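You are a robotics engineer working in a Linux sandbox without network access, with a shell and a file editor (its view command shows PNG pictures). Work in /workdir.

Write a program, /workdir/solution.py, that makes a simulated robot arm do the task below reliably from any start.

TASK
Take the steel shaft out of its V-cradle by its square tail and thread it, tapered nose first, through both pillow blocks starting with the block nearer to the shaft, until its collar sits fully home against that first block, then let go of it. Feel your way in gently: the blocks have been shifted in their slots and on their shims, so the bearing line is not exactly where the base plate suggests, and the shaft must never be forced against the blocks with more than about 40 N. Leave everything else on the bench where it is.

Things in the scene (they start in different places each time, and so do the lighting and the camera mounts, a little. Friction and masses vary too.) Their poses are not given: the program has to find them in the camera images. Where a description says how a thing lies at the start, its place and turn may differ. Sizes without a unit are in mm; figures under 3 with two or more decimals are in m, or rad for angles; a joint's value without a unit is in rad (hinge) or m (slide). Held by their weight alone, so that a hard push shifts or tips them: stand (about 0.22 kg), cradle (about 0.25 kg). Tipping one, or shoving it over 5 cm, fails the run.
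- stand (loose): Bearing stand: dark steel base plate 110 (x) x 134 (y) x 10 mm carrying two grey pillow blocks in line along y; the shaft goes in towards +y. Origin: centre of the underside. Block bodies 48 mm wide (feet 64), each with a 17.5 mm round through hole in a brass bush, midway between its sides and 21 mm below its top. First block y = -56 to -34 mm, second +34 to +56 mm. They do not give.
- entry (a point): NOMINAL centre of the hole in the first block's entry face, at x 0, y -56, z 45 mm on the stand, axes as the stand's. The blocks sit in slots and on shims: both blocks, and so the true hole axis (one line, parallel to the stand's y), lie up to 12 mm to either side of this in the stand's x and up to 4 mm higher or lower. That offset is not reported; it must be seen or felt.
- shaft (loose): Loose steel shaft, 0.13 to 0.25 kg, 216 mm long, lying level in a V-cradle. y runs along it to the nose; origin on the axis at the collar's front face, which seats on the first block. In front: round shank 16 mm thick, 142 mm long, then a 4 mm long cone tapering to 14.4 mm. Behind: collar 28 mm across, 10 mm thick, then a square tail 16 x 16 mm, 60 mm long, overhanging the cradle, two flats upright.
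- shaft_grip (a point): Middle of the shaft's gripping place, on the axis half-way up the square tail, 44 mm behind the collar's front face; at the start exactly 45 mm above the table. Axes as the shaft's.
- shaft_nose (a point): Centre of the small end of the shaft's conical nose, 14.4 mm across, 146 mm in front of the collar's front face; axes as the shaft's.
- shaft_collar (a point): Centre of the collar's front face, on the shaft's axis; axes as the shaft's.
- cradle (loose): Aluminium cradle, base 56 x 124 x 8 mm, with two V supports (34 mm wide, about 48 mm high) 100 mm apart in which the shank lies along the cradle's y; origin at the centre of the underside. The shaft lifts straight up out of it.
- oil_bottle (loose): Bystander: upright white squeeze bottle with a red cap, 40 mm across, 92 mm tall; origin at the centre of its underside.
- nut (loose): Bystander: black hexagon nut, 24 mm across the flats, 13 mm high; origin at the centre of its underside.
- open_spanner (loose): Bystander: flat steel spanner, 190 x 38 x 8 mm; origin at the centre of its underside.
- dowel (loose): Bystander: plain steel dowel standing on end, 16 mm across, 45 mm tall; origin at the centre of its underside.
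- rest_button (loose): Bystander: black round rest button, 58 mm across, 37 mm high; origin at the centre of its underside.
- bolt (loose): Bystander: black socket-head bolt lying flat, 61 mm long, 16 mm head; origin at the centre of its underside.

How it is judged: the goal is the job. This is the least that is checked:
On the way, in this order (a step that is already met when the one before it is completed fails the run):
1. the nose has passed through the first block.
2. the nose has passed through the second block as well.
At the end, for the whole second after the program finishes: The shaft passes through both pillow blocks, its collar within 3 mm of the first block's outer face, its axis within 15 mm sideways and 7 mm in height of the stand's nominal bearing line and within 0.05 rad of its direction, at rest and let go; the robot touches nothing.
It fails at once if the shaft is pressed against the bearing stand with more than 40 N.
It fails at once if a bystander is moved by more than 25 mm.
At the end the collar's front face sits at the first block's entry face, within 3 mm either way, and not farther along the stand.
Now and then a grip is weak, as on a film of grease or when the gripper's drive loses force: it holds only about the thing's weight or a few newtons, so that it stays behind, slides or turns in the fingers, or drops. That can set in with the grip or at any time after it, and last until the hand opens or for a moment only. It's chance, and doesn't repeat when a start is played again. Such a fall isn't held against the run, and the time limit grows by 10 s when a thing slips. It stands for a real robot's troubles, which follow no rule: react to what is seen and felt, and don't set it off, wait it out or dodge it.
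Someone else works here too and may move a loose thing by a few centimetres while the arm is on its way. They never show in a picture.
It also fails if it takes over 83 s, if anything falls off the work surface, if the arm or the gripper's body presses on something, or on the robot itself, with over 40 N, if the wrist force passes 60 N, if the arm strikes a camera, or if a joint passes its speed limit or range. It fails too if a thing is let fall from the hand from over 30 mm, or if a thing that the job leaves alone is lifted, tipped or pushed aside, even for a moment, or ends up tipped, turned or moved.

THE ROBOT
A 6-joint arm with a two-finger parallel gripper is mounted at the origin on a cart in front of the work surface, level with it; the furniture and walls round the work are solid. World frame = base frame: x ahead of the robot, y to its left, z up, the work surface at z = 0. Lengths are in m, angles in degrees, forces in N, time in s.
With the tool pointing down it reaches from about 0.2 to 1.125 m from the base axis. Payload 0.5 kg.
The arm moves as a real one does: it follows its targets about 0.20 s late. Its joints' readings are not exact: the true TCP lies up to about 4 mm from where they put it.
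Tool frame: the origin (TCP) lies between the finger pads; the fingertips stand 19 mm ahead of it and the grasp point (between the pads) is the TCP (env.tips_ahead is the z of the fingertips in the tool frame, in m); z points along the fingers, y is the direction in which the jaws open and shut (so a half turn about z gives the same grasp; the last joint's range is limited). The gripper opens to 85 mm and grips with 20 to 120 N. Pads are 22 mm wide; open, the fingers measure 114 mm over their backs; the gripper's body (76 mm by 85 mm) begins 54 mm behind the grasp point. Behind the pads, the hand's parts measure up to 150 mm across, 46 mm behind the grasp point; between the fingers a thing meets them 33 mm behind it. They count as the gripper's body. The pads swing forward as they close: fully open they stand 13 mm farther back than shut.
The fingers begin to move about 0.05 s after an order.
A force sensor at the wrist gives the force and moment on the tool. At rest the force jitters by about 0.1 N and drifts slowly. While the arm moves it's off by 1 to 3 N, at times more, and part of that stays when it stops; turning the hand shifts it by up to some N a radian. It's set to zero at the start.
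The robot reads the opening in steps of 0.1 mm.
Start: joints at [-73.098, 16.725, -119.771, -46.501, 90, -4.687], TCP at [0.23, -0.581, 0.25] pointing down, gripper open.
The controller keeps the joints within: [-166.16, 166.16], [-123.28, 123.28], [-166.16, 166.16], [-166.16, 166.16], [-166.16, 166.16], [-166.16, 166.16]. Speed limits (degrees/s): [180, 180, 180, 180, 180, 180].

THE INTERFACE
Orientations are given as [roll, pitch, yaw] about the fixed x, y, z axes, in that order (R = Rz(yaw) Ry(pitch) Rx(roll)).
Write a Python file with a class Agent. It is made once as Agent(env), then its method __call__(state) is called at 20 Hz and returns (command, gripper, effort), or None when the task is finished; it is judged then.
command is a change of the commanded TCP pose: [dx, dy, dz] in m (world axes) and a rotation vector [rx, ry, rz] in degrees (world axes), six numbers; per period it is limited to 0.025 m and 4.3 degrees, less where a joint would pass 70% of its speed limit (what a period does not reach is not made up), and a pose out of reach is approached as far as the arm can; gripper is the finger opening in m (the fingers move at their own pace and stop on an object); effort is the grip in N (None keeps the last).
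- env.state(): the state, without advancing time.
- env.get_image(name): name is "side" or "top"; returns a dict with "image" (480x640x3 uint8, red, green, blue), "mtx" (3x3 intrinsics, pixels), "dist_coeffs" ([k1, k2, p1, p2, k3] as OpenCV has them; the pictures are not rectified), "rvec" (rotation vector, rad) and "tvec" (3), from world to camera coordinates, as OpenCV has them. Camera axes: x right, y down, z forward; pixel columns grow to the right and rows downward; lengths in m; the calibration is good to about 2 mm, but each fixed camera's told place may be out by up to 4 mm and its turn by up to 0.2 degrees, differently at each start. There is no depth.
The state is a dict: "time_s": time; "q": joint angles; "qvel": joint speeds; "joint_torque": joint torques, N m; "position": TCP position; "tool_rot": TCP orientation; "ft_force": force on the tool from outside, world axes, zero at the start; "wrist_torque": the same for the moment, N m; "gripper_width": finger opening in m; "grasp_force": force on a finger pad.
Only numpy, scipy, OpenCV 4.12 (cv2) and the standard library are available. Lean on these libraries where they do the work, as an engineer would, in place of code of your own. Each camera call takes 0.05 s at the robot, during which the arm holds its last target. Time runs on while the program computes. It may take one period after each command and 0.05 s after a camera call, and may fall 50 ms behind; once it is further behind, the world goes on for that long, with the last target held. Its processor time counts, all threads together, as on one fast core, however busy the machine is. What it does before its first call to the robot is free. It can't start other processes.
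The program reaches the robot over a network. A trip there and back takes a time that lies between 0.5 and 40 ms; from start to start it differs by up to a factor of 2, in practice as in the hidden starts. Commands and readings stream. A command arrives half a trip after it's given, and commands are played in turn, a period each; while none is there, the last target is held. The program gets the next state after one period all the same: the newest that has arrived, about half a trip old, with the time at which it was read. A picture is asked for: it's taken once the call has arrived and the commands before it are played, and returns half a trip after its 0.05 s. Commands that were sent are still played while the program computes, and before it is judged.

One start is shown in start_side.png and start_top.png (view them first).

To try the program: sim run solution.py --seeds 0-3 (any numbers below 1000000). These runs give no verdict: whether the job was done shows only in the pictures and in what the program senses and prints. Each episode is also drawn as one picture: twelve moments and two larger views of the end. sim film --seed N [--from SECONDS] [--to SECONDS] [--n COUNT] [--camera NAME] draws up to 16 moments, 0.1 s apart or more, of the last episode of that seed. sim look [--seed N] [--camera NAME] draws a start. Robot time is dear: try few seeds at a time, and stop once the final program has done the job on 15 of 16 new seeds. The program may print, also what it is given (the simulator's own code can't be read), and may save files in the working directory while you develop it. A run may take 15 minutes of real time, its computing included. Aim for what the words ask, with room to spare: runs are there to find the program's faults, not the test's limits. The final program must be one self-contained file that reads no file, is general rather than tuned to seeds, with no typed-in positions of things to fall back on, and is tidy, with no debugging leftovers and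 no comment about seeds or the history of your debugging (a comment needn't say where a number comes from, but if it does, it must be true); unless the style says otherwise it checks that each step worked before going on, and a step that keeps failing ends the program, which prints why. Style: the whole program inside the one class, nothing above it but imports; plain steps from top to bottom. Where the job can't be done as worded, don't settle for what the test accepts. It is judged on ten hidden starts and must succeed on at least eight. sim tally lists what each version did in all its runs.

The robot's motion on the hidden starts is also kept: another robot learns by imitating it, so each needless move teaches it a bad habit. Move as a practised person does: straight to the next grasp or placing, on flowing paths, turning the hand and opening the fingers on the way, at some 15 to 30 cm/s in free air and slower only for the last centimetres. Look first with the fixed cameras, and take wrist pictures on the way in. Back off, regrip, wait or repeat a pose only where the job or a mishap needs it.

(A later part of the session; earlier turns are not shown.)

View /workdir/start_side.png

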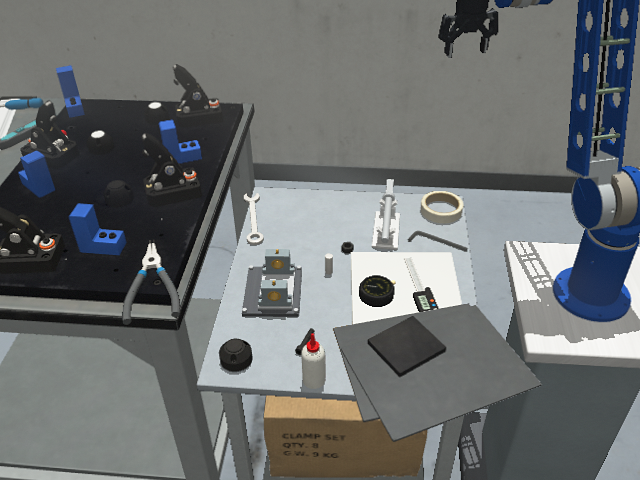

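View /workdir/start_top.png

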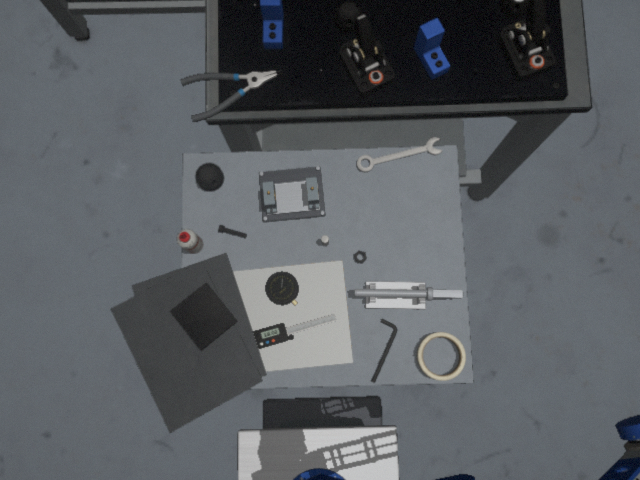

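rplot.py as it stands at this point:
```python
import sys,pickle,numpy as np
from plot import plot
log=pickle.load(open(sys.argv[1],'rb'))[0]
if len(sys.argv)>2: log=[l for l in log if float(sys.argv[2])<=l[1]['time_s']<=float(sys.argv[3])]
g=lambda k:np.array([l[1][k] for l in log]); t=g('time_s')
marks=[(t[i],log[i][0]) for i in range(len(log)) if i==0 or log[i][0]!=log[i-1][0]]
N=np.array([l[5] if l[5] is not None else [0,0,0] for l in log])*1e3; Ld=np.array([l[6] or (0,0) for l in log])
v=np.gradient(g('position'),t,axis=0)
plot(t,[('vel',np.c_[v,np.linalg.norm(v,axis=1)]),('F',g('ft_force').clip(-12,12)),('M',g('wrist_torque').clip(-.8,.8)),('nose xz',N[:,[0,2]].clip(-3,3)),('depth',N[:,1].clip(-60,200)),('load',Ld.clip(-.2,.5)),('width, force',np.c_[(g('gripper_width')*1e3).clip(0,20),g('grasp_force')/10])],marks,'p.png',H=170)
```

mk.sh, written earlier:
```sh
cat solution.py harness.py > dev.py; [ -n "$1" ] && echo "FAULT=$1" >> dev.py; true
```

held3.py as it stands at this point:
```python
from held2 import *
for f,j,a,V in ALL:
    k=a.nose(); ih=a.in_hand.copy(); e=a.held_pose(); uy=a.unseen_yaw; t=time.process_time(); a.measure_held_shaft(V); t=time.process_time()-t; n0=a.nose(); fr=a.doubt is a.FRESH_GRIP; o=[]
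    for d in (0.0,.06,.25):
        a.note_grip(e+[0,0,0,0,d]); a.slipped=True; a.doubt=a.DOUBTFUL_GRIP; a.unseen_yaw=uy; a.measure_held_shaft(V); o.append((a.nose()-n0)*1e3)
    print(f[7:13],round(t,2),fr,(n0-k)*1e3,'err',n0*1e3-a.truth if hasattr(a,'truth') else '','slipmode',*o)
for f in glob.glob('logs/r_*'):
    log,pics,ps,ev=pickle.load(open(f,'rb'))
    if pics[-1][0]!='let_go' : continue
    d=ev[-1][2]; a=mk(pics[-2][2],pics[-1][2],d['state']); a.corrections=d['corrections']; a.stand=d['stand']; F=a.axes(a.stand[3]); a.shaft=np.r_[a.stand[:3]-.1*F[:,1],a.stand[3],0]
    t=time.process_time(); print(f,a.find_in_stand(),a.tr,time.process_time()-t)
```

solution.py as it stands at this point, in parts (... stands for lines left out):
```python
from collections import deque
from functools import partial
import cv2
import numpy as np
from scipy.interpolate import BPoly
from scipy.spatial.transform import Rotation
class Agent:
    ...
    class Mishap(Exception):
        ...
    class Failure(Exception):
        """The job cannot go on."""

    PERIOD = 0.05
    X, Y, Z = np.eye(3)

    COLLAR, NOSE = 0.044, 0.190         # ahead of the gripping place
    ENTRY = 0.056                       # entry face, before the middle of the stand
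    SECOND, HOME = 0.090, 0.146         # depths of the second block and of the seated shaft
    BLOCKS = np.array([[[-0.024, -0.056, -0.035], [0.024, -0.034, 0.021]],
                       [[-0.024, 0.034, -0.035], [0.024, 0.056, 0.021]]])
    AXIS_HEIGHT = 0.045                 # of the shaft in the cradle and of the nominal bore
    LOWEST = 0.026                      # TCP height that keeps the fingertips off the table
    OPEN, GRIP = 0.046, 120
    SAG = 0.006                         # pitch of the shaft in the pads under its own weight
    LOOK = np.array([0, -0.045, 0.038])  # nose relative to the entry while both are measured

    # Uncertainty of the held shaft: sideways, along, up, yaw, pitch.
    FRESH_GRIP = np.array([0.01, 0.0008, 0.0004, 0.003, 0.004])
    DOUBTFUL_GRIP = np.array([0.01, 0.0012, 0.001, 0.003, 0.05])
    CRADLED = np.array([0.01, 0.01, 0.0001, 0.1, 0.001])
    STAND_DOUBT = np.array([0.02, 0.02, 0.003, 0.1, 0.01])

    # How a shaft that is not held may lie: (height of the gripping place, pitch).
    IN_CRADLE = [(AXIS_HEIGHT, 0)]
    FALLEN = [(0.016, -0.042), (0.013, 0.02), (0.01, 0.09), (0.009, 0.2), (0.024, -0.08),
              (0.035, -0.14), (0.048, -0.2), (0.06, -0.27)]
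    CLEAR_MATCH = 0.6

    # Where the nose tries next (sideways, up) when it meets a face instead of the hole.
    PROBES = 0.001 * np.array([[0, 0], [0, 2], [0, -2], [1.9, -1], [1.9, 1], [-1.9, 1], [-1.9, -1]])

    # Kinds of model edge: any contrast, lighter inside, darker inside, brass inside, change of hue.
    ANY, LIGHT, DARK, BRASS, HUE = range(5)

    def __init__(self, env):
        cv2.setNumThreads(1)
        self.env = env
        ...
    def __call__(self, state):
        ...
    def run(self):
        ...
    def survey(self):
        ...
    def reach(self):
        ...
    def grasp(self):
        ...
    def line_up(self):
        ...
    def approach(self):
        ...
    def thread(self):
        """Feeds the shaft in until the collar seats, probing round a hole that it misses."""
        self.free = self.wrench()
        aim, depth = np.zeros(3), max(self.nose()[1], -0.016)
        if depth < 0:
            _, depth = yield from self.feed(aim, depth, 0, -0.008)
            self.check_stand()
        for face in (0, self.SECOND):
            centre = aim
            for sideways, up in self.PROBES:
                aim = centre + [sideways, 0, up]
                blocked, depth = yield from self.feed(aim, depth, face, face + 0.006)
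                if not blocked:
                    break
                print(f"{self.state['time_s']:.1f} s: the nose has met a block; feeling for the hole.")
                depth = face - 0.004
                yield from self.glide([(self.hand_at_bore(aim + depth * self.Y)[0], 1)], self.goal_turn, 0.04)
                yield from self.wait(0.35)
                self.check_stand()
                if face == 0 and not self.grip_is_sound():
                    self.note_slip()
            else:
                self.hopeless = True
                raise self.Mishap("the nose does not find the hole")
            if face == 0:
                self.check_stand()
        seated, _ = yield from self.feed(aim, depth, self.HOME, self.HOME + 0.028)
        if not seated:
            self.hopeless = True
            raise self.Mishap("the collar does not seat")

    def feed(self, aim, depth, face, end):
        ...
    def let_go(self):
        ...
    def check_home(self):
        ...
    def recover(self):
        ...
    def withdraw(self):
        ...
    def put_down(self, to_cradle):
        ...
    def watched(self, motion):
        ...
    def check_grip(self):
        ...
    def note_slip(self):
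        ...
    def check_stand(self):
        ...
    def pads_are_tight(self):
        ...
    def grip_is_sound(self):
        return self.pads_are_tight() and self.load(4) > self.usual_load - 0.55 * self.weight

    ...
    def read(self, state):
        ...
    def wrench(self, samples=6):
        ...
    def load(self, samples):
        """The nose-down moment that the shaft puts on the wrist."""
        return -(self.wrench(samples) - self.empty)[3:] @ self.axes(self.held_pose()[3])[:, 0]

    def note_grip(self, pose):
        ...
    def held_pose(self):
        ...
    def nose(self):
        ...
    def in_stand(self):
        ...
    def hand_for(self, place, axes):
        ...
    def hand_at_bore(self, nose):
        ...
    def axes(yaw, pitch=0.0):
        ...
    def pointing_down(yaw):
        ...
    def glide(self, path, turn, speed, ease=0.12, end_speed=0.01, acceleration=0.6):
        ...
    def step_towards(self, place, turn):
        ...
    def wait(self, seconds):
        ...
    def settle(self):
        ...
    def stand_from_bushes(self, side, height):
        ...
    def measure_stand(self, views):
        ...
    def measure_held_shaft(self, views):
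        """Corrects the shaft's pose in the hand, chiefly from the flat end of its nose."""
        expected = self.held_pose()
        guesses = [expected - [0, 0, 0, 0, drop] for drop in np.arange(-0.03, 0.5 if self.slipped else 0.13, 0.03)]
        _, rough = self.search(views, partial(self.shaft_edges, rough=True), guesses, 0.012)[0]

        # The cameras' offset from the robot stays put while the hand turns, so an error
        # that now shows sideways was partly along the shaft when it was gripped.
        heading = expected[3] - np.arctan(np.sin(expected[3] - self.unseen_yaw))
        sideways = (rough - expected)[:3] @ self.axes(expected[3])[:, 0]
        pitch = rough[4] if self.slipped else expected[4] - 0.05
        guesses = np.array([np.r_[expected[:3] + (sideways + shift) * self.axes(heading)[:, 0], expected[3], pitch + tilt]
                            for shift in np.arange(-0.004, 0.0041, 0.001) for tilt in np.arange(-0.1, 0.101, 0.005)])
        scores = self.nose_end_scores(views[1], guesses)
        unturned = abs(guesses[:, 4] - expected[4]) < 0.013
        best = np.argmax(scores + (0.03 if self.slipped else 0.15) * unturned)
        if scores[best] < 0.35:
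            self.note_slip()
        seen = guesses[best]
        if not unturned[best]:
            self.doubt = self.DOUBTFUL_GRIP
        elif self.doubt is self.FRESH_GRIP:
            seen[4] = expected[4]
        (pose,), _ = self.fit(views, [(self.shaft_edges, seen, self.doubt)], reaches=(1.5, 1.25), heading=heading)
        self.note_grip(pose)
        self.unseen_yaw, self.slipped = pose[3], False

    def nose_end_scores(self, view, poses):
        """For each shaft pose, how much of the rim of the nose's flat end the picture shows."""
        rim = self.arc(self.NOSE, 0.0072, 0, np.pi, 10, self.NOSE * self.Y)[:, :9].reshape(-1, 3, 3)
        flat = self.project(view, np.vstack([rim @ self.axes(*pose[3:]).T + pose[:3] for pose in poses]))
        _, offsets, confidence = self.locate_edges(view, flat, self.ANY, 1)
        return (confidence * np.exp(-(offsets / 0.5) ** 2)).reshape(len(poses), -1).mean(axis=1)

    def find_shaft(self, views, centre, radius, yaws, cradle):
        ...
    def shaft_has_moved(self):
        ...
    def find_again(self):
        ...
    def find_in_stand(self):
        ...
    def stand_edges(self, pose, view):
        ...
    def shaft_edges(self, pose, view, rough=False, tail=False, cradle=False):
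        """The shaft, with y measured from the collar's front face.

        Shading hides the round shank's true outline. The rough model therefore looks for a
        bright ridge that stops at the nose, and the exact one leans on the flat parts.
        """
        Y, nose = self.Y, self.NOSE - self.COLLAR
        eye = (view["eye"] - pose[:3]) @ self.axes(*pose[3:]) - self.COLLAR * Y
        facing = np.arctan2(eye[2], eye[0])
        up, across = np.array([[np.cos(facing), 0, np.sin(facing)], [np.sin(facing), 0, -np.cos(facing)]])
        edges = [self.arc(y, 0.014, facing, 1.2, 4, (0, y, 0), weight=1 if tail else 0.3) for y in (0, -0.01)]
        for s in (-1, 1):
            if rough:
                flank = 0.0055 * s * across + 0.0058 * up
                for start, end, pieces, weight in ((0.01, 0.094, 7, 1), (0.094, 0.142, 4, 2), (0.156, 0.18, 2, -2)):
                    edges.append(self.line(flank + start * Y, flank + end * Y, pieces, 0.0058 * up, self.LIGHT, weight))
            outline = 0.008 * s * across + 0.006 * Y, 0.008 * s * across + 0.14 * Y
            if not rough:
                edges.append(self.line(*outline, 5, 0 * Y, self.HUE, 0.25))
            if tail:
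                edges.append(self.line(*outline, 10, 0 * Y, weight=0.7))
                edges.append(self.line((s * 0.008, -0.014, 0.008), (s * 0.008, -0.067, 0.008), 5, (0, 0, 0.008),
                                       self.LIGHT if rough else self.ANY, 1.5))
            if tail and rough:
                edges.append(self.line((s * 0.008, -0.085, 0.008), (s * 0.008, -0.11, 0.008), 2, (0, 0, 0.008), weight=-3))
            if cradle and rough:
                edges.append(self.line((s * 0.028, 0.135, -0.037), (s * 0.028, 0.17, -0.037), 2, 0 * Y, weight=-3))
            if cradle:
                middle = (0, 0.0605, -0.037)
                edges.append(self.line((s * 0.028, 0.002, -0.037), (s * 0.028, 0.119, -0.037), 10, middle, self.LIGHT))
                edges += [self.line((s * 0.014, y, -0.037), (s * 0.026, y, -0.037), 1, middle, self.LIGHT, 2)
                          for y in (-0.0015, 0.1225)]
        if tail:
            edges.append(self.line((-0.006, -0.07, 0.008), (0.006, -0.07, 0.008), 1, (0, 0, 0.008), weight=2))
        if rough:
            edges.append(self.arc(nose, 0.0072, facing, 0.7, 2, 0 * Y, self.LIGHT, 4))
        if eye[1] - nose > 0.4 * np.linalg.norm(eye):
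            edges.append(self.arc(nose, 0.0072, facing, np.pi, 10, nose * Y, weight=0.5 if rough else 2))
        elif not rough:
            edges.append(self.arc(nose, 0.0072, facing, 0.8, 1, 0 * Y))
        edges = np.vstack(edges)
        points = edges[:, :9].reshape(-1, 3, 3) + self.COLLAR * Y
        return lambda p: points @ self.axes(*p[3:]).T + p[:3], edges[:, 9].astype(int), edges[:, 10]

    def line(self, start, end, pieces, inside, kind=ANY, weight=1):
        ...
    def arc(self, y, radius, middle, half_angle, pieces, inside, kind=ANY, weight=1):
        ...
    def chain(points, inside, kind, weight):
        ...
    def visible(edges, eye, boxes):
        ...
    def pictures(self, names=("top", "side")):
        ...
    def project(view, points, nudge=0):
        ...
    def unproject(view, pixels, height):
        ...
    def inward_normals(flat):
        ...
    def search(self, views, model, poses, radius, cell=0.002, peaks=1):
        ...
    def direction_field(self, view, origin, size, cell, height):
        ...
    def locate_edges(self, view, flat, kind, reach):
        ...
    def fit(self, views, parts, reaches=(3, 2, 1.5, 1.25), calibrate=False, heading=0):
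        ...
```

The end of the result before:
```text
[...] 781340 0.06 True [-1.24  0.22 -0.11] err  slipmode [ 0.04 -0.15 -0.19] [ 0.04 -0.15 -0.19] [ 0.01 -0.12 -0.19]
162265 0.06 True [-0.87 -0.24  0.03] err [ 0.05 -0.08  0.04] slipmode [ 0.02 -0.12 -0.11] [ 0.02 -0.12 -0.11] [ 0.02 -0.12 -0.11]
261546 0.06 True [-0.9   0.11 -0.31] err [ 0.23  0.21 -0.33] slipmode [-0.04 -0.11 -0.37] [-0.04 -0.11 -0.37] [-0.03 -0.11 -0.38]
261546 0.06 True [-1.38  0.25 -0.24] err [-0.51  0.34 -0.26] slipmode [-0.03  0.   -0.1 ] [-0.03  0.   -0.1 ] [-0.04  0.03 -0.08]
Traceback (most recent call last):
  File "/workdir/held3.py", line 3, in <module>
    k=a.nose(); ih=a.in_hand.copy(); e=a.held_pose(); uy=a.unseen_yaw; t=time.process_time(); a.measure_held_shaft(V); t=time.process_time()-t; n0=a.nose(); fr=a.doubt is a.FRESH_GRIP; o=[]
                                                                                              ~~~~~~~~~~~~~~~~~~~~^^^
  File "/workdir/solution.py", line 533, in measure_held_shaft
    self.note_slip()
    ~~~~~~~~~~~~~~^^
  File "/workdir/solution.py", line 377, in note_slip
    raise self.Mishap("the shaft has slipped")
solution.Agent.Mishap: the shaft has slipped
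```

```bash
cd /workdir; python3 - <<'E'
s=open('solution.py').read()
def rep(a,b):
    global s
    assert a in s,a; s=s.replace(a,b)
rep("np.arange(-0.03, 0.5 if self.slipped else 0.13, 0.03)","np.arange(0, 0.5 if self.slipped else 0.01, 0.03)")
rep("np.arange(-0.004, 0.0041, 0.001)","np.arange(-0.006, 0.0061, 0.001)")
rep("""        elif not rough:
            edges.append(self.arc(nose, 0.0072, facing, 0.8, 1, 0 * Y))
""","")
rep("[0.01, 0.0012, 0.001, 0.003, 0.05]","[0.01, 0.0008, 0.001, 0.003, 0.05]")
open('solution.py','w').write(s)
E
OMP_NUM_THREADS=1 python3 held3.py
```

```text
626065 0.06 True [ 0.01  0.02 -0.17] err  slipmode [ 0.01 -0.06 -0.14] [ 0.01 -0.06 -0.14] [ 0.01 -0.06 -0.14]
632874 0.05 True [-1.06  0.24 -0.53] err  slipmode [ 0.09 -0.28 -0.46] [ 0.09 -0.28 -0.46] [ 0.07 -0.28 -0.46]
634018 0.05 True [-0.39  0.17 -0.11] err  slipmode [ 0.03 -0.09 -0.24] [ 0.03 -0.09 -0.24] [ 0.03 -0.09 -0.25]
764979 0.05 True [-0.24  0.23 -0.16] err  slipmode [ 0.05 -0.1  -0.24] [ 0.05 -0.1  -0.24] [ 0.04 -0.1  -0.22]
767679 0.05 True [-1.2   0.63 -0.33] err  slipmode [ 0.03 -0.24 -0.38] [ 0.03 -0.24 -0.38] [ 0.02 -0.24 -0.37]
767870 0.05 True [-1.49 -0.07 -0.12] err  slipmode [ 0.07 -0.06 -0.15] [ 0.07 -0.06 -0.15] [ 0.07 -0.06 -0.15]
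767946 0.05 True [-1.24  0.98 -0.24] err  slipmode [ 0.04 -0.17 -0.23] [ 0.04 -0.17 -0.23] [ 0.04 -0.16 -0.23]
777946 0.05 True [-1.39  0.31 -0.31] err  slipmode [ 0.06 -0.2  -0.28] [ 0.06 -0.2  -0.28] [ 0.06 -0.2  -0.29]
781289 0.05 True [ 0.52  0.43 -0.72] err  slipmode [ 0.14 -0.67 -1.  ] [ 0.14 -0.67 -1.  ] [ 0.14 -0.67 -1.  ]
781340 0.05 True [-1.25  0.28 -0.11] err  slipmode [ 0.02 -0.09 -0.11] [ 0.02 -0.09 -0.11] [-0.01 -0.07 -0.11]
162265 0.05 True [-0.94 -0.25  0.07] err [0.03 0.02 0.1 ] slipmode [-0.03  0.04  0.06] [-0.03  0.04  0.06] [-0.03  0.04  0.06]
261546 0.05 True [-0.94  0.02 -0.32] err [ 0.21  0.25 -0.31] slipmode [ 0.01 -0.25 -0.51] [ 0.01 -0.25 -0.51] [ 0.02 -0.25 -0.49]
261546 0.05 True [-1.38  0.01 -0.33] err [-0.48  0.24 -0.32] slipmode [ 0.06 -0.27 -0.41] [ 0.06 -0.27 -0.41] [ 0.05 -0.27 -0.4 ]
262576 0.05 True [ 0.9   0.49 -0.33] err [ 1.99 -1.05 -0.21] slipmode [ 0.12 -0.31 -0.78] [ 0.12 -0.31 -0.78] [ 0.12 -0.31 -0.78]
262576 0.05 True [ 0.73  0.4  -0.32] err [ 1.23 -1.13 -0.2 ] slipmode [ 0.23 -0.3  -0.93] [ 0.23 -0.3  -0.93] [ 0.23 -0.3  -0.93]
265326 0.05 True [ 2.14 -0.93  0.03] err [ 0.71 -0.6  -0.31] slipmode [0.01 0.02 0.02] [0.01 0.02 0.02] [0.01 0.02 0.02]
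265326 0.05 True [ 1.74 -0.9   0.13] err [ 0.4  -0.58 -0.21] slipmode [-0.01  0.1   0.16] [-0.01  0.1   0.16] [-0.01  0.1   0.15]
298469 0.05 True [-1.31  0.45 -0.47] err [ 0.05  0.92 -0.1 ] slipmode [ 0.43 -0.64 13.29] [ 0.43 -0.64 13.29] [ 0.38 -0.64 13.11]
298469 0.05 True [-1.25  0.65 -0.65] err [-0.08  1.1  -0.28] slipmode [ 0.02 -0.52 -0.88] [ 0.02 -0.52 -0.88] [ 0.02 -0.52 -0.88]
logs/r_634018862274.pkl 0.1470864849759577 [('f', 0.75), 0.51] 0.1380897439999984
logs/r_626065256935.pkl 0.1468425261147186 [('f', 0.83), 0.59] 0.1459870770000009
logs/r_632874152655.pkl 0.14592316102214287 [('f', 0.8), 0.37] 0.15616352999999883
```

```bash
cd /workdir; python3 - <<'E'
s=open('solution.py').read()
def rep(a,b):
    global s
    assert a in s,a; s=s.replace(a,b)
rep('''how much of the rim of the nose's flat end the picture shows."""''','''how well the picture shows the nose's end there: a rim round an even face."""''')
rep('''        return (confidence * np.exp(-(offsets / 0.5) ** 2)).reshape(len(poses), -1).mean(axis=1)
''','''        rims = (confidence * np.exp(-(offsets / 0.5) ** 2)).reshape(len(poses), -1).mean(axis=1)
        inner = (0.55 * flat[:, 0] + 0.45 * flat[:, 2]).reshape(len(poses), -1, 2).astype(np.float32)
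        face = cv2.remap(view["rgb"], inner, None, cv2.INTER_LINEAR)[..., 1]
        return rims - 0.01 * face.std(axis=1).clip(0, 20)
''')
rep("self.arc(self.NOSE, 0.0072, 0, np.pi, 10, self.NOSE * self.Y)","self.arc(self.NOSE_SEEN, 0.0072, 0, np.pi, 10, self.NOSE_SEEN * self.Y)")
rep("Y, nose = self.Y, self.NOSE - self.COLLAR","Y, nose = self.Y, self.NOSE_SEEN - self.COLLAR")
rep("    ENTRY = 0.056 ","    NOSE_SEEN = NOSE + 0.0005           # where the nose's end appears in the pictures\n    ENTRY = 0.056 ")
rep("SAG = 0.006 ","SAG = 0.0055")
rep('''    # Where the nose tries next (sideways, up) when it meets a face instead of the hole.
    PROBES = 0.001 * np.array([[0, 0], [0, 2], [0, -2], [1.9, -1], [1.9, 1], [-1.9, 1], [-1.9, -1]])
''','''    # Where the nose tries next when it meets a face instead of the hole:
    # along the less certain of sideways and up, and along the other.
    PROBES = 0.001 * np.array([[0, 0], [1.9, 0], [-1.9, 0], [0, 1.9], [0, -1.9], [3.7, 0], [-3.7, 0]])
''')
rep("for sideways, up in self.PROBES:","for sideways, up in self.PROBES if self.doubt is self.FRESH_GRIP else self.PROBES[:, ::-1]:")
rep("if scores[best] < 0.35:","if scores[best] < 0.3:")
open('solution.py','w').write(s)
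s=open('held3.py').read()
s=s.replace("for f,j,a,V in ALL:\n","for f,j,a,V in ALL:\n    sc=[]; a.nose_end_scores=lambda v,p,g=a.nose_end_scores:(lambda r:(sc.append(r.max()),r)[1])(g(v,p))\n").replace("'slipmode',*o","'slipmode',*o,np.array(sc)")
open('held3.py','w').write(s)
E
OMP_NUM_THREADS=1 python3 held3.py
bash mk.sh "dict(when=lambda s,st:st['time_s']-s.tg>1.2,width=.0159,**{'for':99})"; sim run dev.py --seeds 23-24 | grep -v drawn
```

```text
626065 0.06 True [-0.07 -0.03  0.  ] err  slipmode [-0.01  0.    0.02] [-0.01  0.    0.02] [-0.01  0.    0.02] [0.55 0.55 0.55 0.55]
632874 0.05 True [-1.18  0.1  -0.32] err  slipmode [ 0.06 -0.16 -0.26] [ 0.06 -0.16 -0.26] [ 0.06 -0.16 -0.25] [0.83 0.83 0.83 0.8 ]
634018 0.05 True [-0.44  0.07  0.04] err  slipmode [-0.01  0.03  0.04] [-0.01  0.03  0.04] [-0.    0.04  0.07] [0.58 0.58 0.58 0.58]
764979 0.05 True [-0.29  0.1   0.03] err  slipmode [-0.01  0.02  0.04] [-0.01  0.02  0.04] [-0.01  0.01  0.03] [0.65 0.65 0.65 0.65]
767679 0.05 True [-1.27  0.48 -0.13] err  slipmode [ 0.01 -0.08 -0.12] [ 0.01 -0.08 -0.12] [ 0.01 -0.08 -0.12] [0.52 0.54 0.54 0.54]
767870 0.05 True [-1.49 -0.22  0.05] err  slipmode [0.01 0.07 0.08] [0.01 0.07 0.08] [0.01 0.07 0.08] [0.72 0.72 0.72 0.72]
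767946 0.05 True [-1.29  0.84 -0.02] err  slipmode [0.   0.01 0.02] [0.   0.01 0.02] [0.   0.02 0.02] [0.75 0.75 0.75 0.75]
777946 0.05 True [-1.46  0.18 -0.07] err  slipmode [ 0.01 -0.04 -0.05] [ 0.01 -0.04 -0.05] [ 0.01 -0.04 -0.05] [0.78 0.78 0.78 0.78]
781289 0.05 True [ 0.49  0.28 -0.55] err  slipmode [ 0.09 -0.5  -0.75] [ 0.09 -0.5  -0.75] [ 0.09 -0.5  -0.75] [0.7  0.69 0.69 0.69]
781340 0.05 True [-1.35  0.16  0.1 ] err  slipmode [-0.04  0.07  0.11] [-0.04  0.07  0.11] [-0.04  0.07  0.1 ] [0.69 0.69 0.69 0.72]
162265 0.05 True [-1.1  -0.48  0.31] err [-0.11  0.03  0.42] slipmode [-0.11  0.24  0.4 ] [-0.11  0.24  0.4 ] [-0.11  0.24  0.4 ] [0.74 0.74 0.74 0.74]
261546 0.05 True [-1.04 -0.07 -0.23] err [ 0.11  0.11 -0.07] slipmode [ 0.01 -0.17 -0.35] [ 0.01 -0.17 -0.35] [-0.   -0.17 -0.35] [0.56 0.56 0.56 0.55]
261546 0.05 True [-1.47 -0.1  -0.22] err [-0.58  0.08 -0.06] slipmode [ 0.05 -0.19 -0.28] [ 0.05 -0.19 -0.28] [ 0.05 -0.18 -0.27] [0.61 0.61 0.61 0.63]
262576 0.05 True [ 0.8   0.35 -0.22] err [ 1.89 -1.2   0.03] slipmode [ 0.09 -0.2  -0.46] [ 0.09 -0.2  -0.46] [ 0.09 -0.2  -0.46] [0.52 0.53 0.53 0.53]
262576 0.05 True [ 0.63  0.29 -0.24] err [ 1.13 -1.27  0.  ] slipmode [ 0.19 -0.31 -0.73] [ 0.19 -0.31 -0.73] [ 0.18 -0.31 -0.72] [0.51 0.51 0.51 0.49]
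265326 0.05 True [ 2.14 -1.    0.17] err [ 0.71 -0.67 -0.07] slipmode [-0.02  0.12  0.24] [-0.02  0.12  0.24] [-0.03  0.11  0.25] [0.68 0.67 0.67 0.68]
265326 0.05 True [ 1.72 -1.01  0.29] err [ 0.38 -0.68  0.05] slipmode [-0.05  0.21  0.34] [-0.05  0.21  0.34] [-0.05  0.22  0.34] [0.84 0.82 0.82 0.84]
298469 0.05 True [-1.32  0.36 -0.34] err [0.01 0.77 0.15] slipmode [-0.07 -0.25 -0.46] [ 0.43 -0.58 13.36] [-0.07 -0.25 -0.46] [0.53 0.52 0.52 0.52]
298469 0.05 True [-1.25  0.58 -0.54] err [-0.11  0.98 -0.04] slipmode [ 0.04 -0.45 -0.7 ] [ 0.04 -0.45 -0.7 ] [ 0.04 -0.45 -0.7 ] [0.57 0.6  0.6  0.6 ]
logs/r_634018862274.pkl 0.1460864849759577 [('f', 0.75), 0.52] 0.1374805030000008
logs/r_626065256935.pkl 0.1458425261147186 [('f', 0.83), 0.59] 0.14606089599999983
logs/r_632874152655.pkl 0.14592316102214287 [('f', 0.8), 0.37] 0.15037930800000154
seed 23: ran (28.01 s, 1.71 s of it while the program computed)
  peaks (forces smoothed over 0.04 s; joint_speed as a share of its limit): {'wrist_N': 10.11, 'joint_speed': 0.22}; upsets: ['stand was moved 27 mm at 7.1 s']
  printed:
       [5.2] FAULT on
    5.4 s: the shaft has slipped.
    6.0 s: the shaft has slipped.
       [8.4] FAULT off
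       [11.0] found loose [ 562.98 -177.31   15.41   -8.13   -2.26]
       [17.0] held: corr [ 0.01 -0.19  0.66] pitch 0.13 fresh False weight 0.192 load 0.218
       [18.2] feed 0 False nose [ 0.37 -7.56 -0.51] aim [0. 0. 0.] Fmax [0.9  0.65 1.49]
       [20.8] feed 0 False nose [0.11 6.6  0.05] aim [0. 0. 0.] Fmax [1.22 2.33 0.91]
       [23.3] feed 0.09 False nose [-0.34 96.06 -0.21] aim [0. 0. 0.] Fmax [1.59 2.   0.95]
       [25.2] feed 0.146 True nose [  0.32 147.    -1.6 ] aim [0.  0.  0.3] Fmax [1.77 9.61 4.78]
       [26.5] seen depth 145.9 stand moved [20.47 16.94 -0.  ]
    Done: the shaft is home.
       logs/r_102967345792.pkl
seed 24: ran (28.65 s, 1.66 s of it while the program computed)
  peaks (forces smoothed over 0.04 s; joint_speed as a share of its limit): {'wrist_N': 9.06, 'joint_speed': 0.22}; upsets: ['stand was moved 35 mm at 16.9 s']
  printed:
       [5.3] FAULT on
    5.5 s: the shaft has slipped.
       [7.6] FAULT off
       [10.2] found loose [ 635.18 -231.78   15.57   -0.7    -2.37]
       [16.2] held: corr [-1.45  0.18  0.16] pitch 0.14 fresh False weight 0.117 load 0.158
       [17.3] feed 0 False nose [-0.19 -7.57 -1.03] aim [0. 0. 0.] Fmax [0.49 1.14 0.76]
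    17.4 s: the stand has been moved.
       [19.8] feed 0 False nose [ 0.31 -6.81 -1.89] aim [0. 0. 0.] Fmax [1.19 1.94 0.67]
       [21.4] feed 0 False nose [0.16 6.06 0.16] aim [0. 0. 0.] Fmax [1.27 0.63 0.91]
       [24.0] feed 0.09 False nose [ 0.27 96.3   0.07] aim [0. 0. 0.] Fmax [1.37 1.15 0.99]
       [25.9] feed 0.146 True nose [  0.7  146.56  -0.64] aim [0. 0. 0.] Fmax [1.09 7.89 1.16]
       [27.2] seen depth 146.5 stand moved [ 32.96 -12.19  -0.03]
    Done: the shaft is home.
       logs/r_105193399164.pkl
2 run
```

View /workdir/pics/film_29_23.png

```bash
cd /workdir; ls -t pics | head -3; python3 rplot.py logs/r_102967345792.pkl 3 21; sim tally | tail -3
```

View /workdir/p.png

```text
The path /workdir/pics/film_29_23.png does not exist. Please provide a valid path.
```

```text
film_37_24.png
film_37_23.png
film_35_30.png
version 6, dev.py: 8 runs, on seeds 23-30; peak wrist force 11 N, highest fall 0 mm, largest shift of a thing to be left alone 5 mm
version 7, dev.py: 2 runs, on seeds 23-24; peak wrist force 10 N, highest fall 2 mm, largest shift of a thing to be left alone 5 mm
The program as it stands hasn't run.
```

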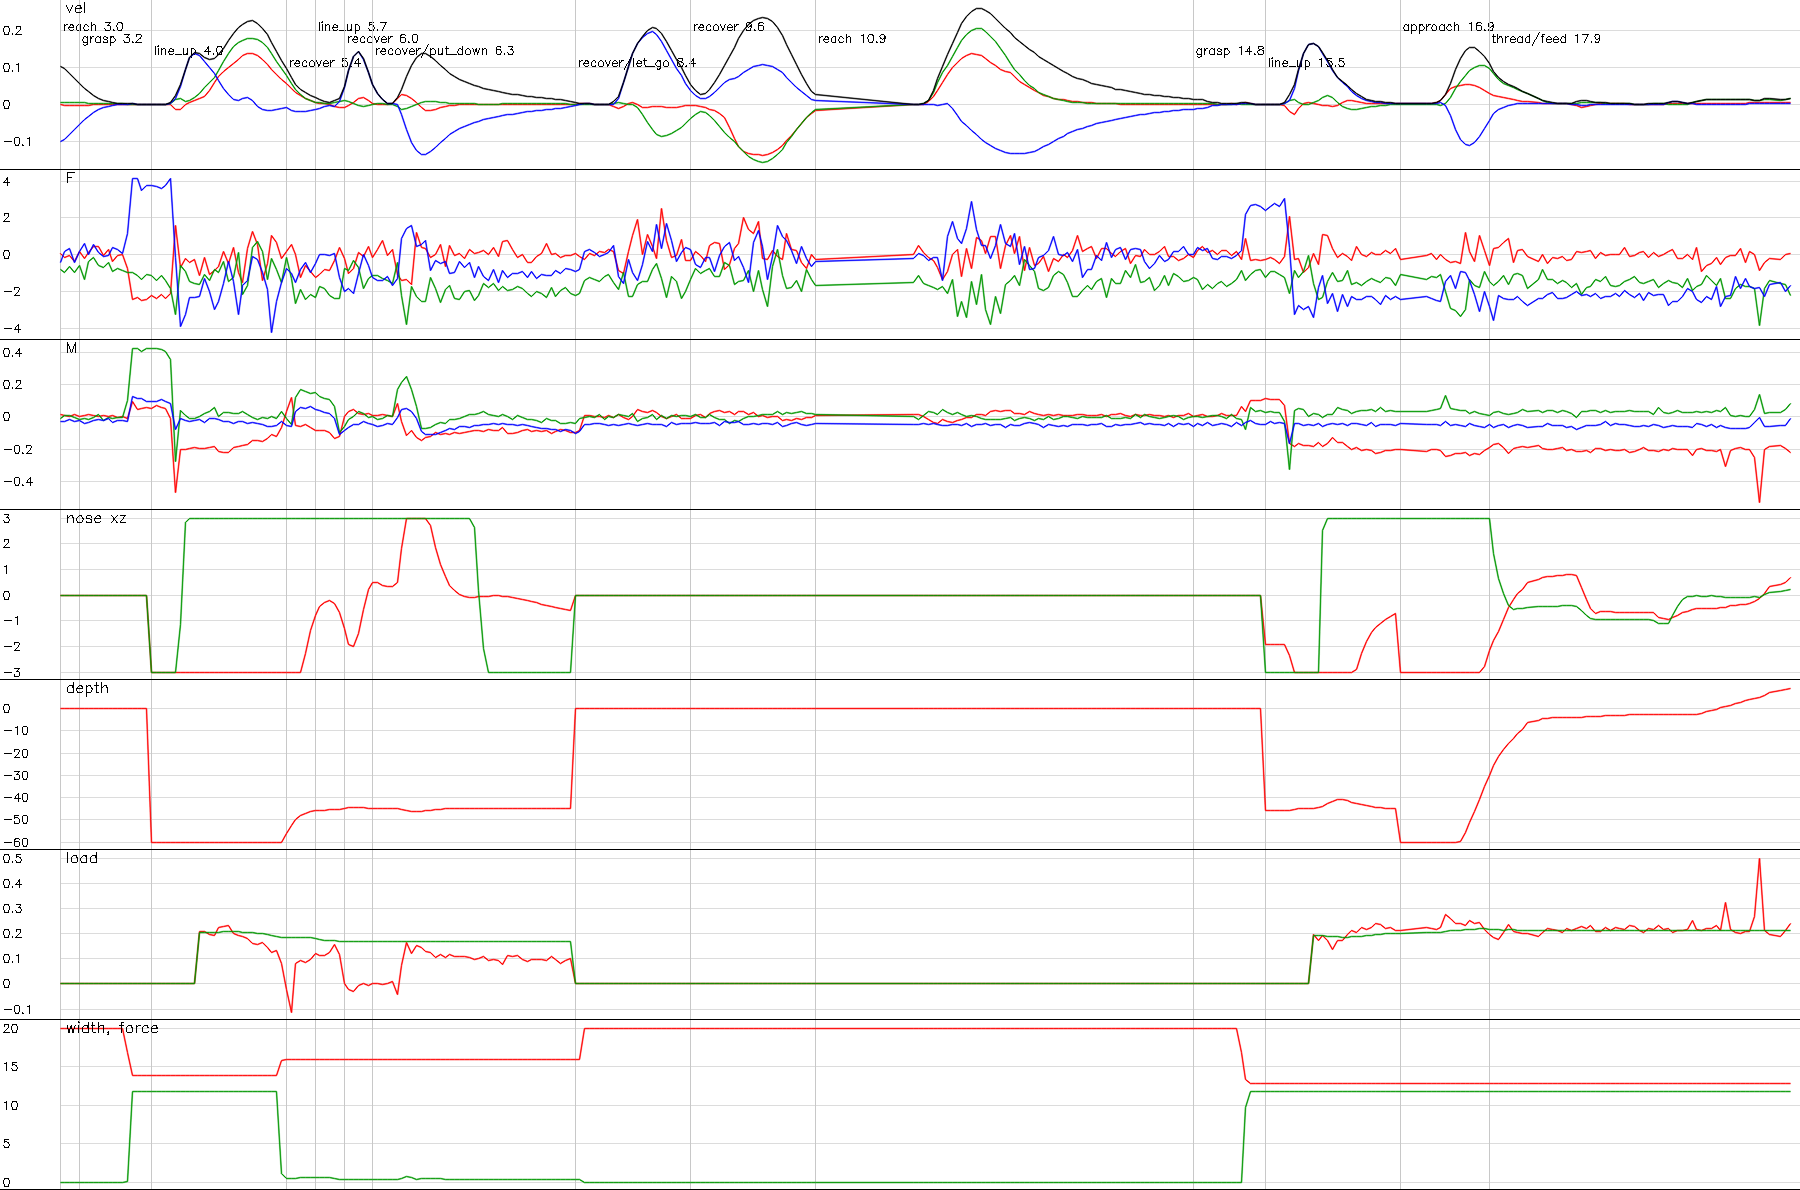

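View /workdir/pics/film_37_23.png

```bash
cd /workdir; python3 - <<'E'
s=open('solution.py').read()
def rep(a,b):
    global s
    assert a in s,a; s=s.replace(a,b)
rep('''        """The nose-down moment that the shaft puts on the wrist."""
        return -(self.wrench(samples) - self.empty)[3:] @ self.axes(self.held_pose()[3])[:, 0]
''','''        """The nose-down moment that the shaft puts on the wrist, less what comes of tilting the hand."""
        across, ahead, _ = self.axes(self.held_pose()[3]).T
        return -(self.wrench(samples) - self.empty)[3:] @ across - 1.0 * self.turn.apply(self.Z) @ ahead
''')
rep("self.load(4) > self.usual_load - 0.55 * self.weight","self.load(4) > self.usual_load - max(0.3 * self.weight, 0.045)")
open('solution.py','w').write(s)
E
bash mk.sh "dict(when=lambda s,st:st['time_s']-s.tg>1.0,width=.0162,**{'for':.09})"; sim run dev.py --seeds 25-26 | grep -v drawn
bash mk.sh "dict(when=lambda s,st:True,width=.01595,**{'for':99})"; sim run dev.py --seeds 27 | grep -v drawn
bash mk.sh "dict(when=lambda s,st:st['time_s']-s.tg>.9,width=.0195,grease=False,**{'for':.5})"; sim run dev.py --seeds 29 | grep -v drawn
bash mk.sh "dict(when=lambda s,st:s.in_stand(),width=.01595,**{'for':99})"; sim run dev.py --seeds 30 | grep -v drawn
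```

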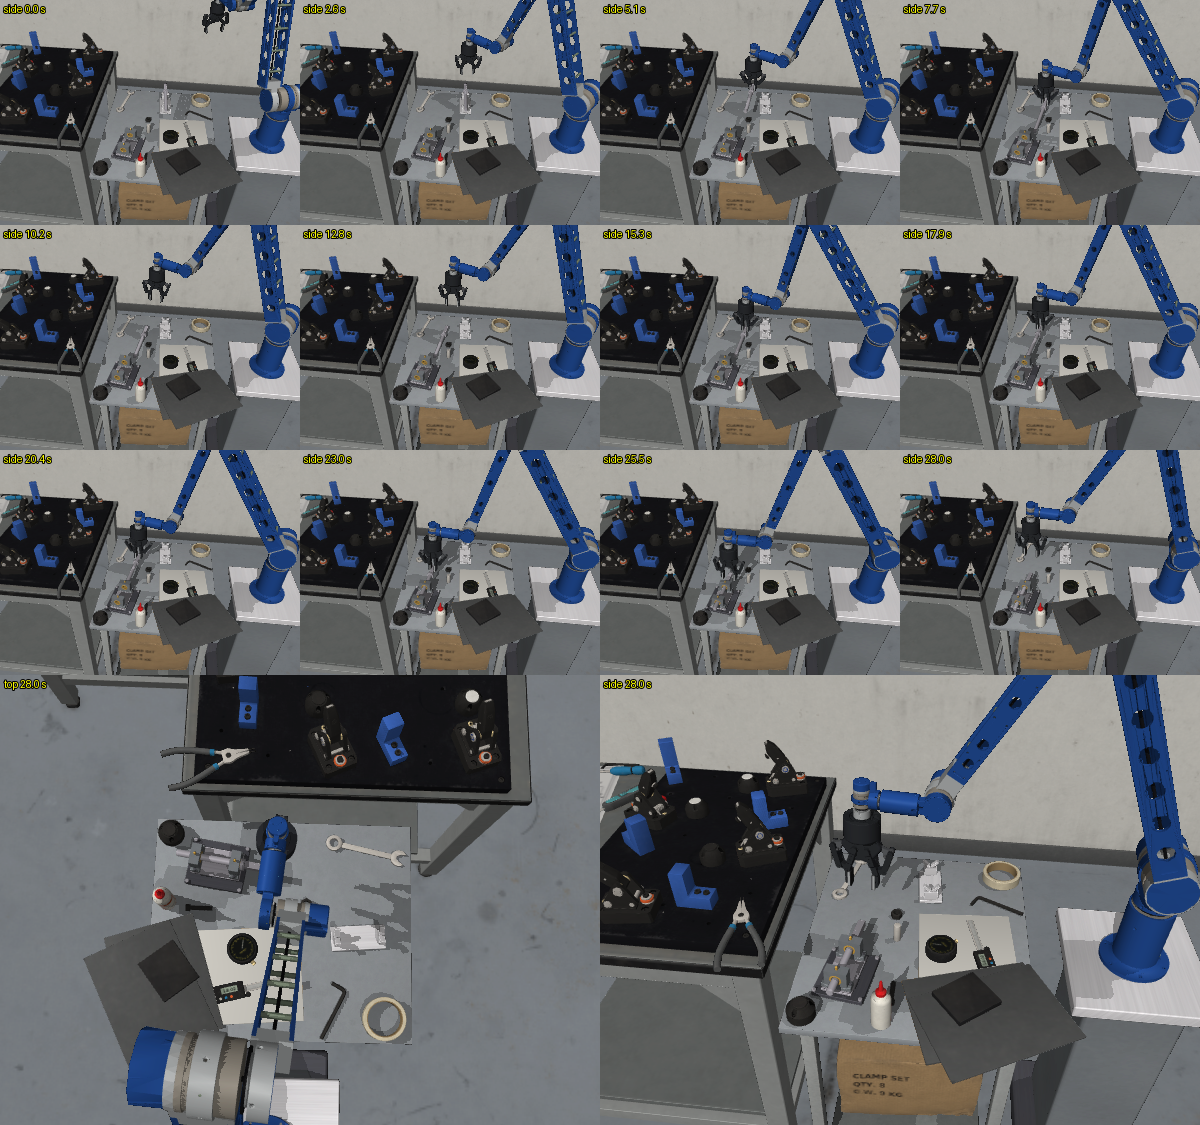

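```text
seed 25: ran (46.18 s, 1.4 s of it while the program computed)
  peaks (forces smoothed over 0.04 s; joint_speed as a share of its limit): {'wrist_N': 16.95, 'joint_speed': 0.31}
  printed:
       [5.0] FAULT on
       [5.1] FAULT off
    5.1 s: the shaft has slipped.
       [7.0] held: corr [ -1.52  -5.9  -49.73] pitch -15.19 fresh False weight 0.114 load 0.1
       [8.5] held: corr [-0.34  0.01  0.32] pitch 0.05 fresh False weight 0.114 load 0.095
       [9.6] feed 0 False nose [-0.61 -7.24 -1.37] aim [0. 0. 0.] Fmax [0.91 1.28 0.88]
       [11.4] feed 0 False nose [-0.1   6.3  -0.02] aim [0. 0. 0.] Fmax [0.87 0.82 1.39]
       [13.7] feed 0.09 True nose [ 0.17 88.52  0.93] aim [0.  0.  2.1] Fmax [ 0.9  10.65  5.83]
    13.7 s: the nose has met a block; feeling for the hole.
       [15.3] feed 0.09 True nose [ 0.45 88.76  0.39] aim [0.   0.   2.38] Fmax [ 0.89 15.97  3.36]
    15.3 s: the nose has met a block; feeling for the hole.
       [17.1] feed 0.09 True nose [ 1.   88.75  0.71] aim [ 0.02  0.   -1.8 ] Fmax [ 2.24 16.1   2.69]
    17.1 s: the nose has met a block; feeling for the hole.
       [18.7] feed 0.09 True nose [ 0.73 88.74  0.66] aim [1.9  0.   0.05] Fmax [ 2.03 16.16  2.29]
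    18.7 s: the nose has met a block; feeling for the hole.
       [20.4] feed 0.09 True nose [-0.5  88.65  0.55] aim [-1.9   0.    0.15] Fmax [ 1.9  13.14  2.56]
    20.4 s: the nose has met a block; feeling for the hole.
       [21.9] feed 0.09 True nose [-0.27 88.66  1.18] aim [1.01 0.   3.83] Fmax [ 5.25 15.54  3.05]
    21.9 s: the nose has met a block; feeling for the hole.
       [23.6] feed 0.09 True nose [ 1.3  88.73 -0.4 ] aim [ 0.13  0.   -2.56] Fmax [ 3.37 15.53  5.  ]
    23.6 s: the nose has met a block; feeling for the hole.
    24.3 s: the nose does not find the hole.
       [31.4] found cradle [ 388.71 -311.04   45.    -28.22    0.01]
       [36.0] held: corr [-1.2   0.56  0.01] pitch -0.0 fresh True weight 0.109 load 0.097
       [37.2] feed 0 False nose [-0.65 -7.38 -1.38] aim [0. 0. 0.] Fmax [0.92 1.15 0.81]
       [39.0] feed 0 False nose [-0.05  6.43  0.17] aim [0. 0. 0.] Fmax [0.85 0.9  1.03]
       [41.6] feed 0.09 False nose [-0.22 96.62 -0.22] aim [0. 0. 0.] Fmax [1.14 0.75 1.37]
       [43.4] feed 0.146 True nose [  0.33 146.17  -1.1 ] aim [0.02 0.   0.  ] Fmax [2.58 9.04 1.29]
       [44.7] seen depth 146.1 stand moved [ 1.18  0.18 -0.09]
    Done: the shaft is home.
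       logs/r_197570547437.pkl
seed 26: ran (57.73 s, 2.07 s of it while the program computed)
  peaks (forces smoothed over 0.04 s; joint_speed as a share of its limit): {'wrist_N': 12.99, 'joint_speed': 0.27}
  printed:
       [5.2] FAULT on
       [5.3] FAULT off
    5.3 s: the shaft has slipped.
       [10.1] found loose [ 641.07 -186.78   13.46   -0.21    1.26]
    14.8 s: the grip has weakened.
       [17.5] held: corr [ 2.76 -0.09  0.35] pitch 0.08 fresh False weight 0.148 load 0.143
       [18.6] feed 0 False nose [-0.74 -7.34 -1.94] aim [0. 0. 0.] Fmax [0.84 0.85 1.11]
       [20.2] feed 0 True nose [ 0.08  0.71 -0.38] aim [0. 0. 0.] Fmax [0.71 7.84 1.16]
    20.2 s: the nose has met a block; feeling for the hole.
       [22.4] feed 0 True nose [0.16 0.66 1.33] aim [0.  0.  1.9] Fmax [1.   7.48 1.08]
    22.4 s: the nose has met a block; feeling for the hole.
       [25.1] feed 0 True nose [-0.65  0.75 -3.65] aim [ 0.   0.  -1.9] Fmax [0.51 5.56 1.54]
    25.1 s: the nose has met a block; feeling for the hole.
       [27.8] feed 0 True nose [ 2.42  0.9  -0.66] aim [1.9 0.  0. ] Fmax [ 1.38 12.61  1.31]
    27.8 s: the nose has met a block; feeling for the hole.
       [31.3] feed 0 True nose [-1.98  0.73 -0.88] aim [-1.9  0.   0. ] Fmax [0.53 8.02 1.23]
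    31.3 s: the nose has met a block; feeling for the hole.
       [33.8] feed 0 True nose [0.68 0.68 3.33] aim [0.  0.  3.7] Fmax [0.87 9.62 1.27]
    33.8 s: the nose has met a block; feeling for the hole.
       [36.7] feed 0 True nose [-0.26  0.79 -4.17] aim [ 0.   0.  -3.7] Fmax [0.73 5.88 1.65]
    36.7 s: the nose has met a block; feeling for the hole.
    37.4 s: the nose does not find the hole.
       [43.0] found cradle [ 469.87 -256.12   45.01  -16.7     0.01]
       [47.6] held: corr [-0.86  0.62 -0.13] pitch -0.03 fresh True weight 0.167 load 0.148
       [48.8] feed 0 False nose [-0.77 -7.27 -1.77] aim [0. 0. 0.] Fmax [0.98 1.11 1.07]
       [50.4] feed 0 False nose [-0.26  6.43 -0.03] aim [0. 0. 0.] Fmax [1.28 1.11 1.18]
       [53.0] feed 0.09 False nose [-0.31 96.58 -0.31] aim [0.   0.   0.02] Fmax [1.62 1.73 2.49]
       [54.9] feed 0.146 True nose [  0.26 147.1   -0.79] aim [0.   0.   0.34] Fmax [2.05 9.64 2.76]
       [56.2] seen depth 146.0 stand moved [-2.71  0.07 -0.13]
    Done: the shaft is home.
       logs/r_205586060401.pkl
2 run
seed 27: ran (28.8 s, 1.82 s of it while the program computed)
  peaks (forces smoothed over 0.04 s; joint_speed as a share of its limit): {'wrist_N': 9.6, 'joint_speed': 0.26}; upsets: ['stand was moved 32 mm at 8.2 s']
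  printed:
       [3.9] FAULT on
    6.1 s: the shaft has slipped.
    7.0 s: the shaft has slipped.
       [9.5] FAULT off
       [12.1] found loose [ 631.98 -206.75   15.36   -3.28   -2.32]
       [18.1] held: corr [ 0.05 -0.17 -0.52] pitch -0.12 fresh False weight 0.128 load 0.116
       [19.3] feed 0 False nose [-0.47 -7.66 -0.68] aim [0. 0. 0.] Fmax [0.8  1.06 0.66]
       [21.6] feed 0 False nose [-0.31  6.35 -0.4 ] aim [0. 0. 0.] Fmax [0.74 0.85 0.6 ]
       [24.3] feed 0.09 False nose [-0.26 96.56 -0.15] aim [0. 0. 0.] Fmax [0.99 1.2  0.96]
       [26.0] feed 0.146 True nose [  0.25 145.95  -0.06] aim [0.43 0.   0.  ] Fmax [4.13 9.48 1.17]
       [27.3] seen depth 145.9 stand moved [-28.49  18.39  -0.01]
    Done: the shaft is home.
       logs/r_240896132856.pkl
1 run
seed 29: ran (18.02 s, 0.81 s of it while the program computed)
  peaks (forces smoothed over 0.04 s; joint_speed as a share of its limit): {'wrist_N': 8.25, 'joint_speed': 0.27}
  printed:
    4.0 s: the grip has weakened.
       [4.9] FAULT on
    5.0 s: the grip has weakened.
       [5.0] FAULT off
       [7.9] held: corr [-0.85  0.14 -0.01] pitch -0.01 fresh True weight 0.095 load 0.101
       [9.1] feed 0 False nose [-0.24 -7.74 -0.97] aim [0. 0. 0.] Fmax [0.7  0.52 1.62]
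       [10.8] feed 0 False nose [0.23 6.05 0.35] aim [0. 0. 0.] Fmax [0.65 0.86 1.31]
       [13.4] feed 0.09 False nose [ 0.1  96.25 -0.04] aim [0. 0. 0.] Fmax [1.08 1.22 1.74]
       [15.2] feed 0.146 True nose [  0.76 146.27  -0.69] aim [0. 0. 0.] Fmax [0.98 7.48 1.49]
       [16.6] seen depth 146.2 stand moved [ 0.33 -0.02 -0.03]
    Done: the shaft is home.
       logs/r_266605401295.pkl
1 run
seed 30: ran (17.71 s, 0.8 s of it while the program computed)
  peaks (forces smoothed over 0.04 s; joint_speed as a share of its limit): {'wrist_N': 10.01, 'joint_speed': 0.25}
  printed:
       [6.2] held: corr [ 0.53  0.33 -0.61] pitch -0.15 fresh True weight 0.18 load 0.2
       [7.3] feed 0 False nose [-0.45 -7.49 -1.99] aim [0. 0. 0.] Fmax [1.13 1.69 0.96]
       [8.8] feed 0 False nose [0.17 6.1  0.  ] aim [0. 0. 0.] Fmax [0.43 1.32 1.01]
       [9.1] FAULT on
       [11.4] feed 0.09 False nose [ 0.14 96.37  0.13] aim [0.   0.   0.28] Fmax [1.21 0.98 3.16]
       [14.9] feed 0.146 True nose [  0.62 146.     0.92] aim [0.  0.  1.5] Fmax [1.17 8.57 3.39]
       [14.9] FAULT off
       [16.2] seen depth 145.9 stand moved [-0.5   0.04 -0.02]
    Done: the shaft is home.
       logs/r_291029366974.pkl
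1 run
```

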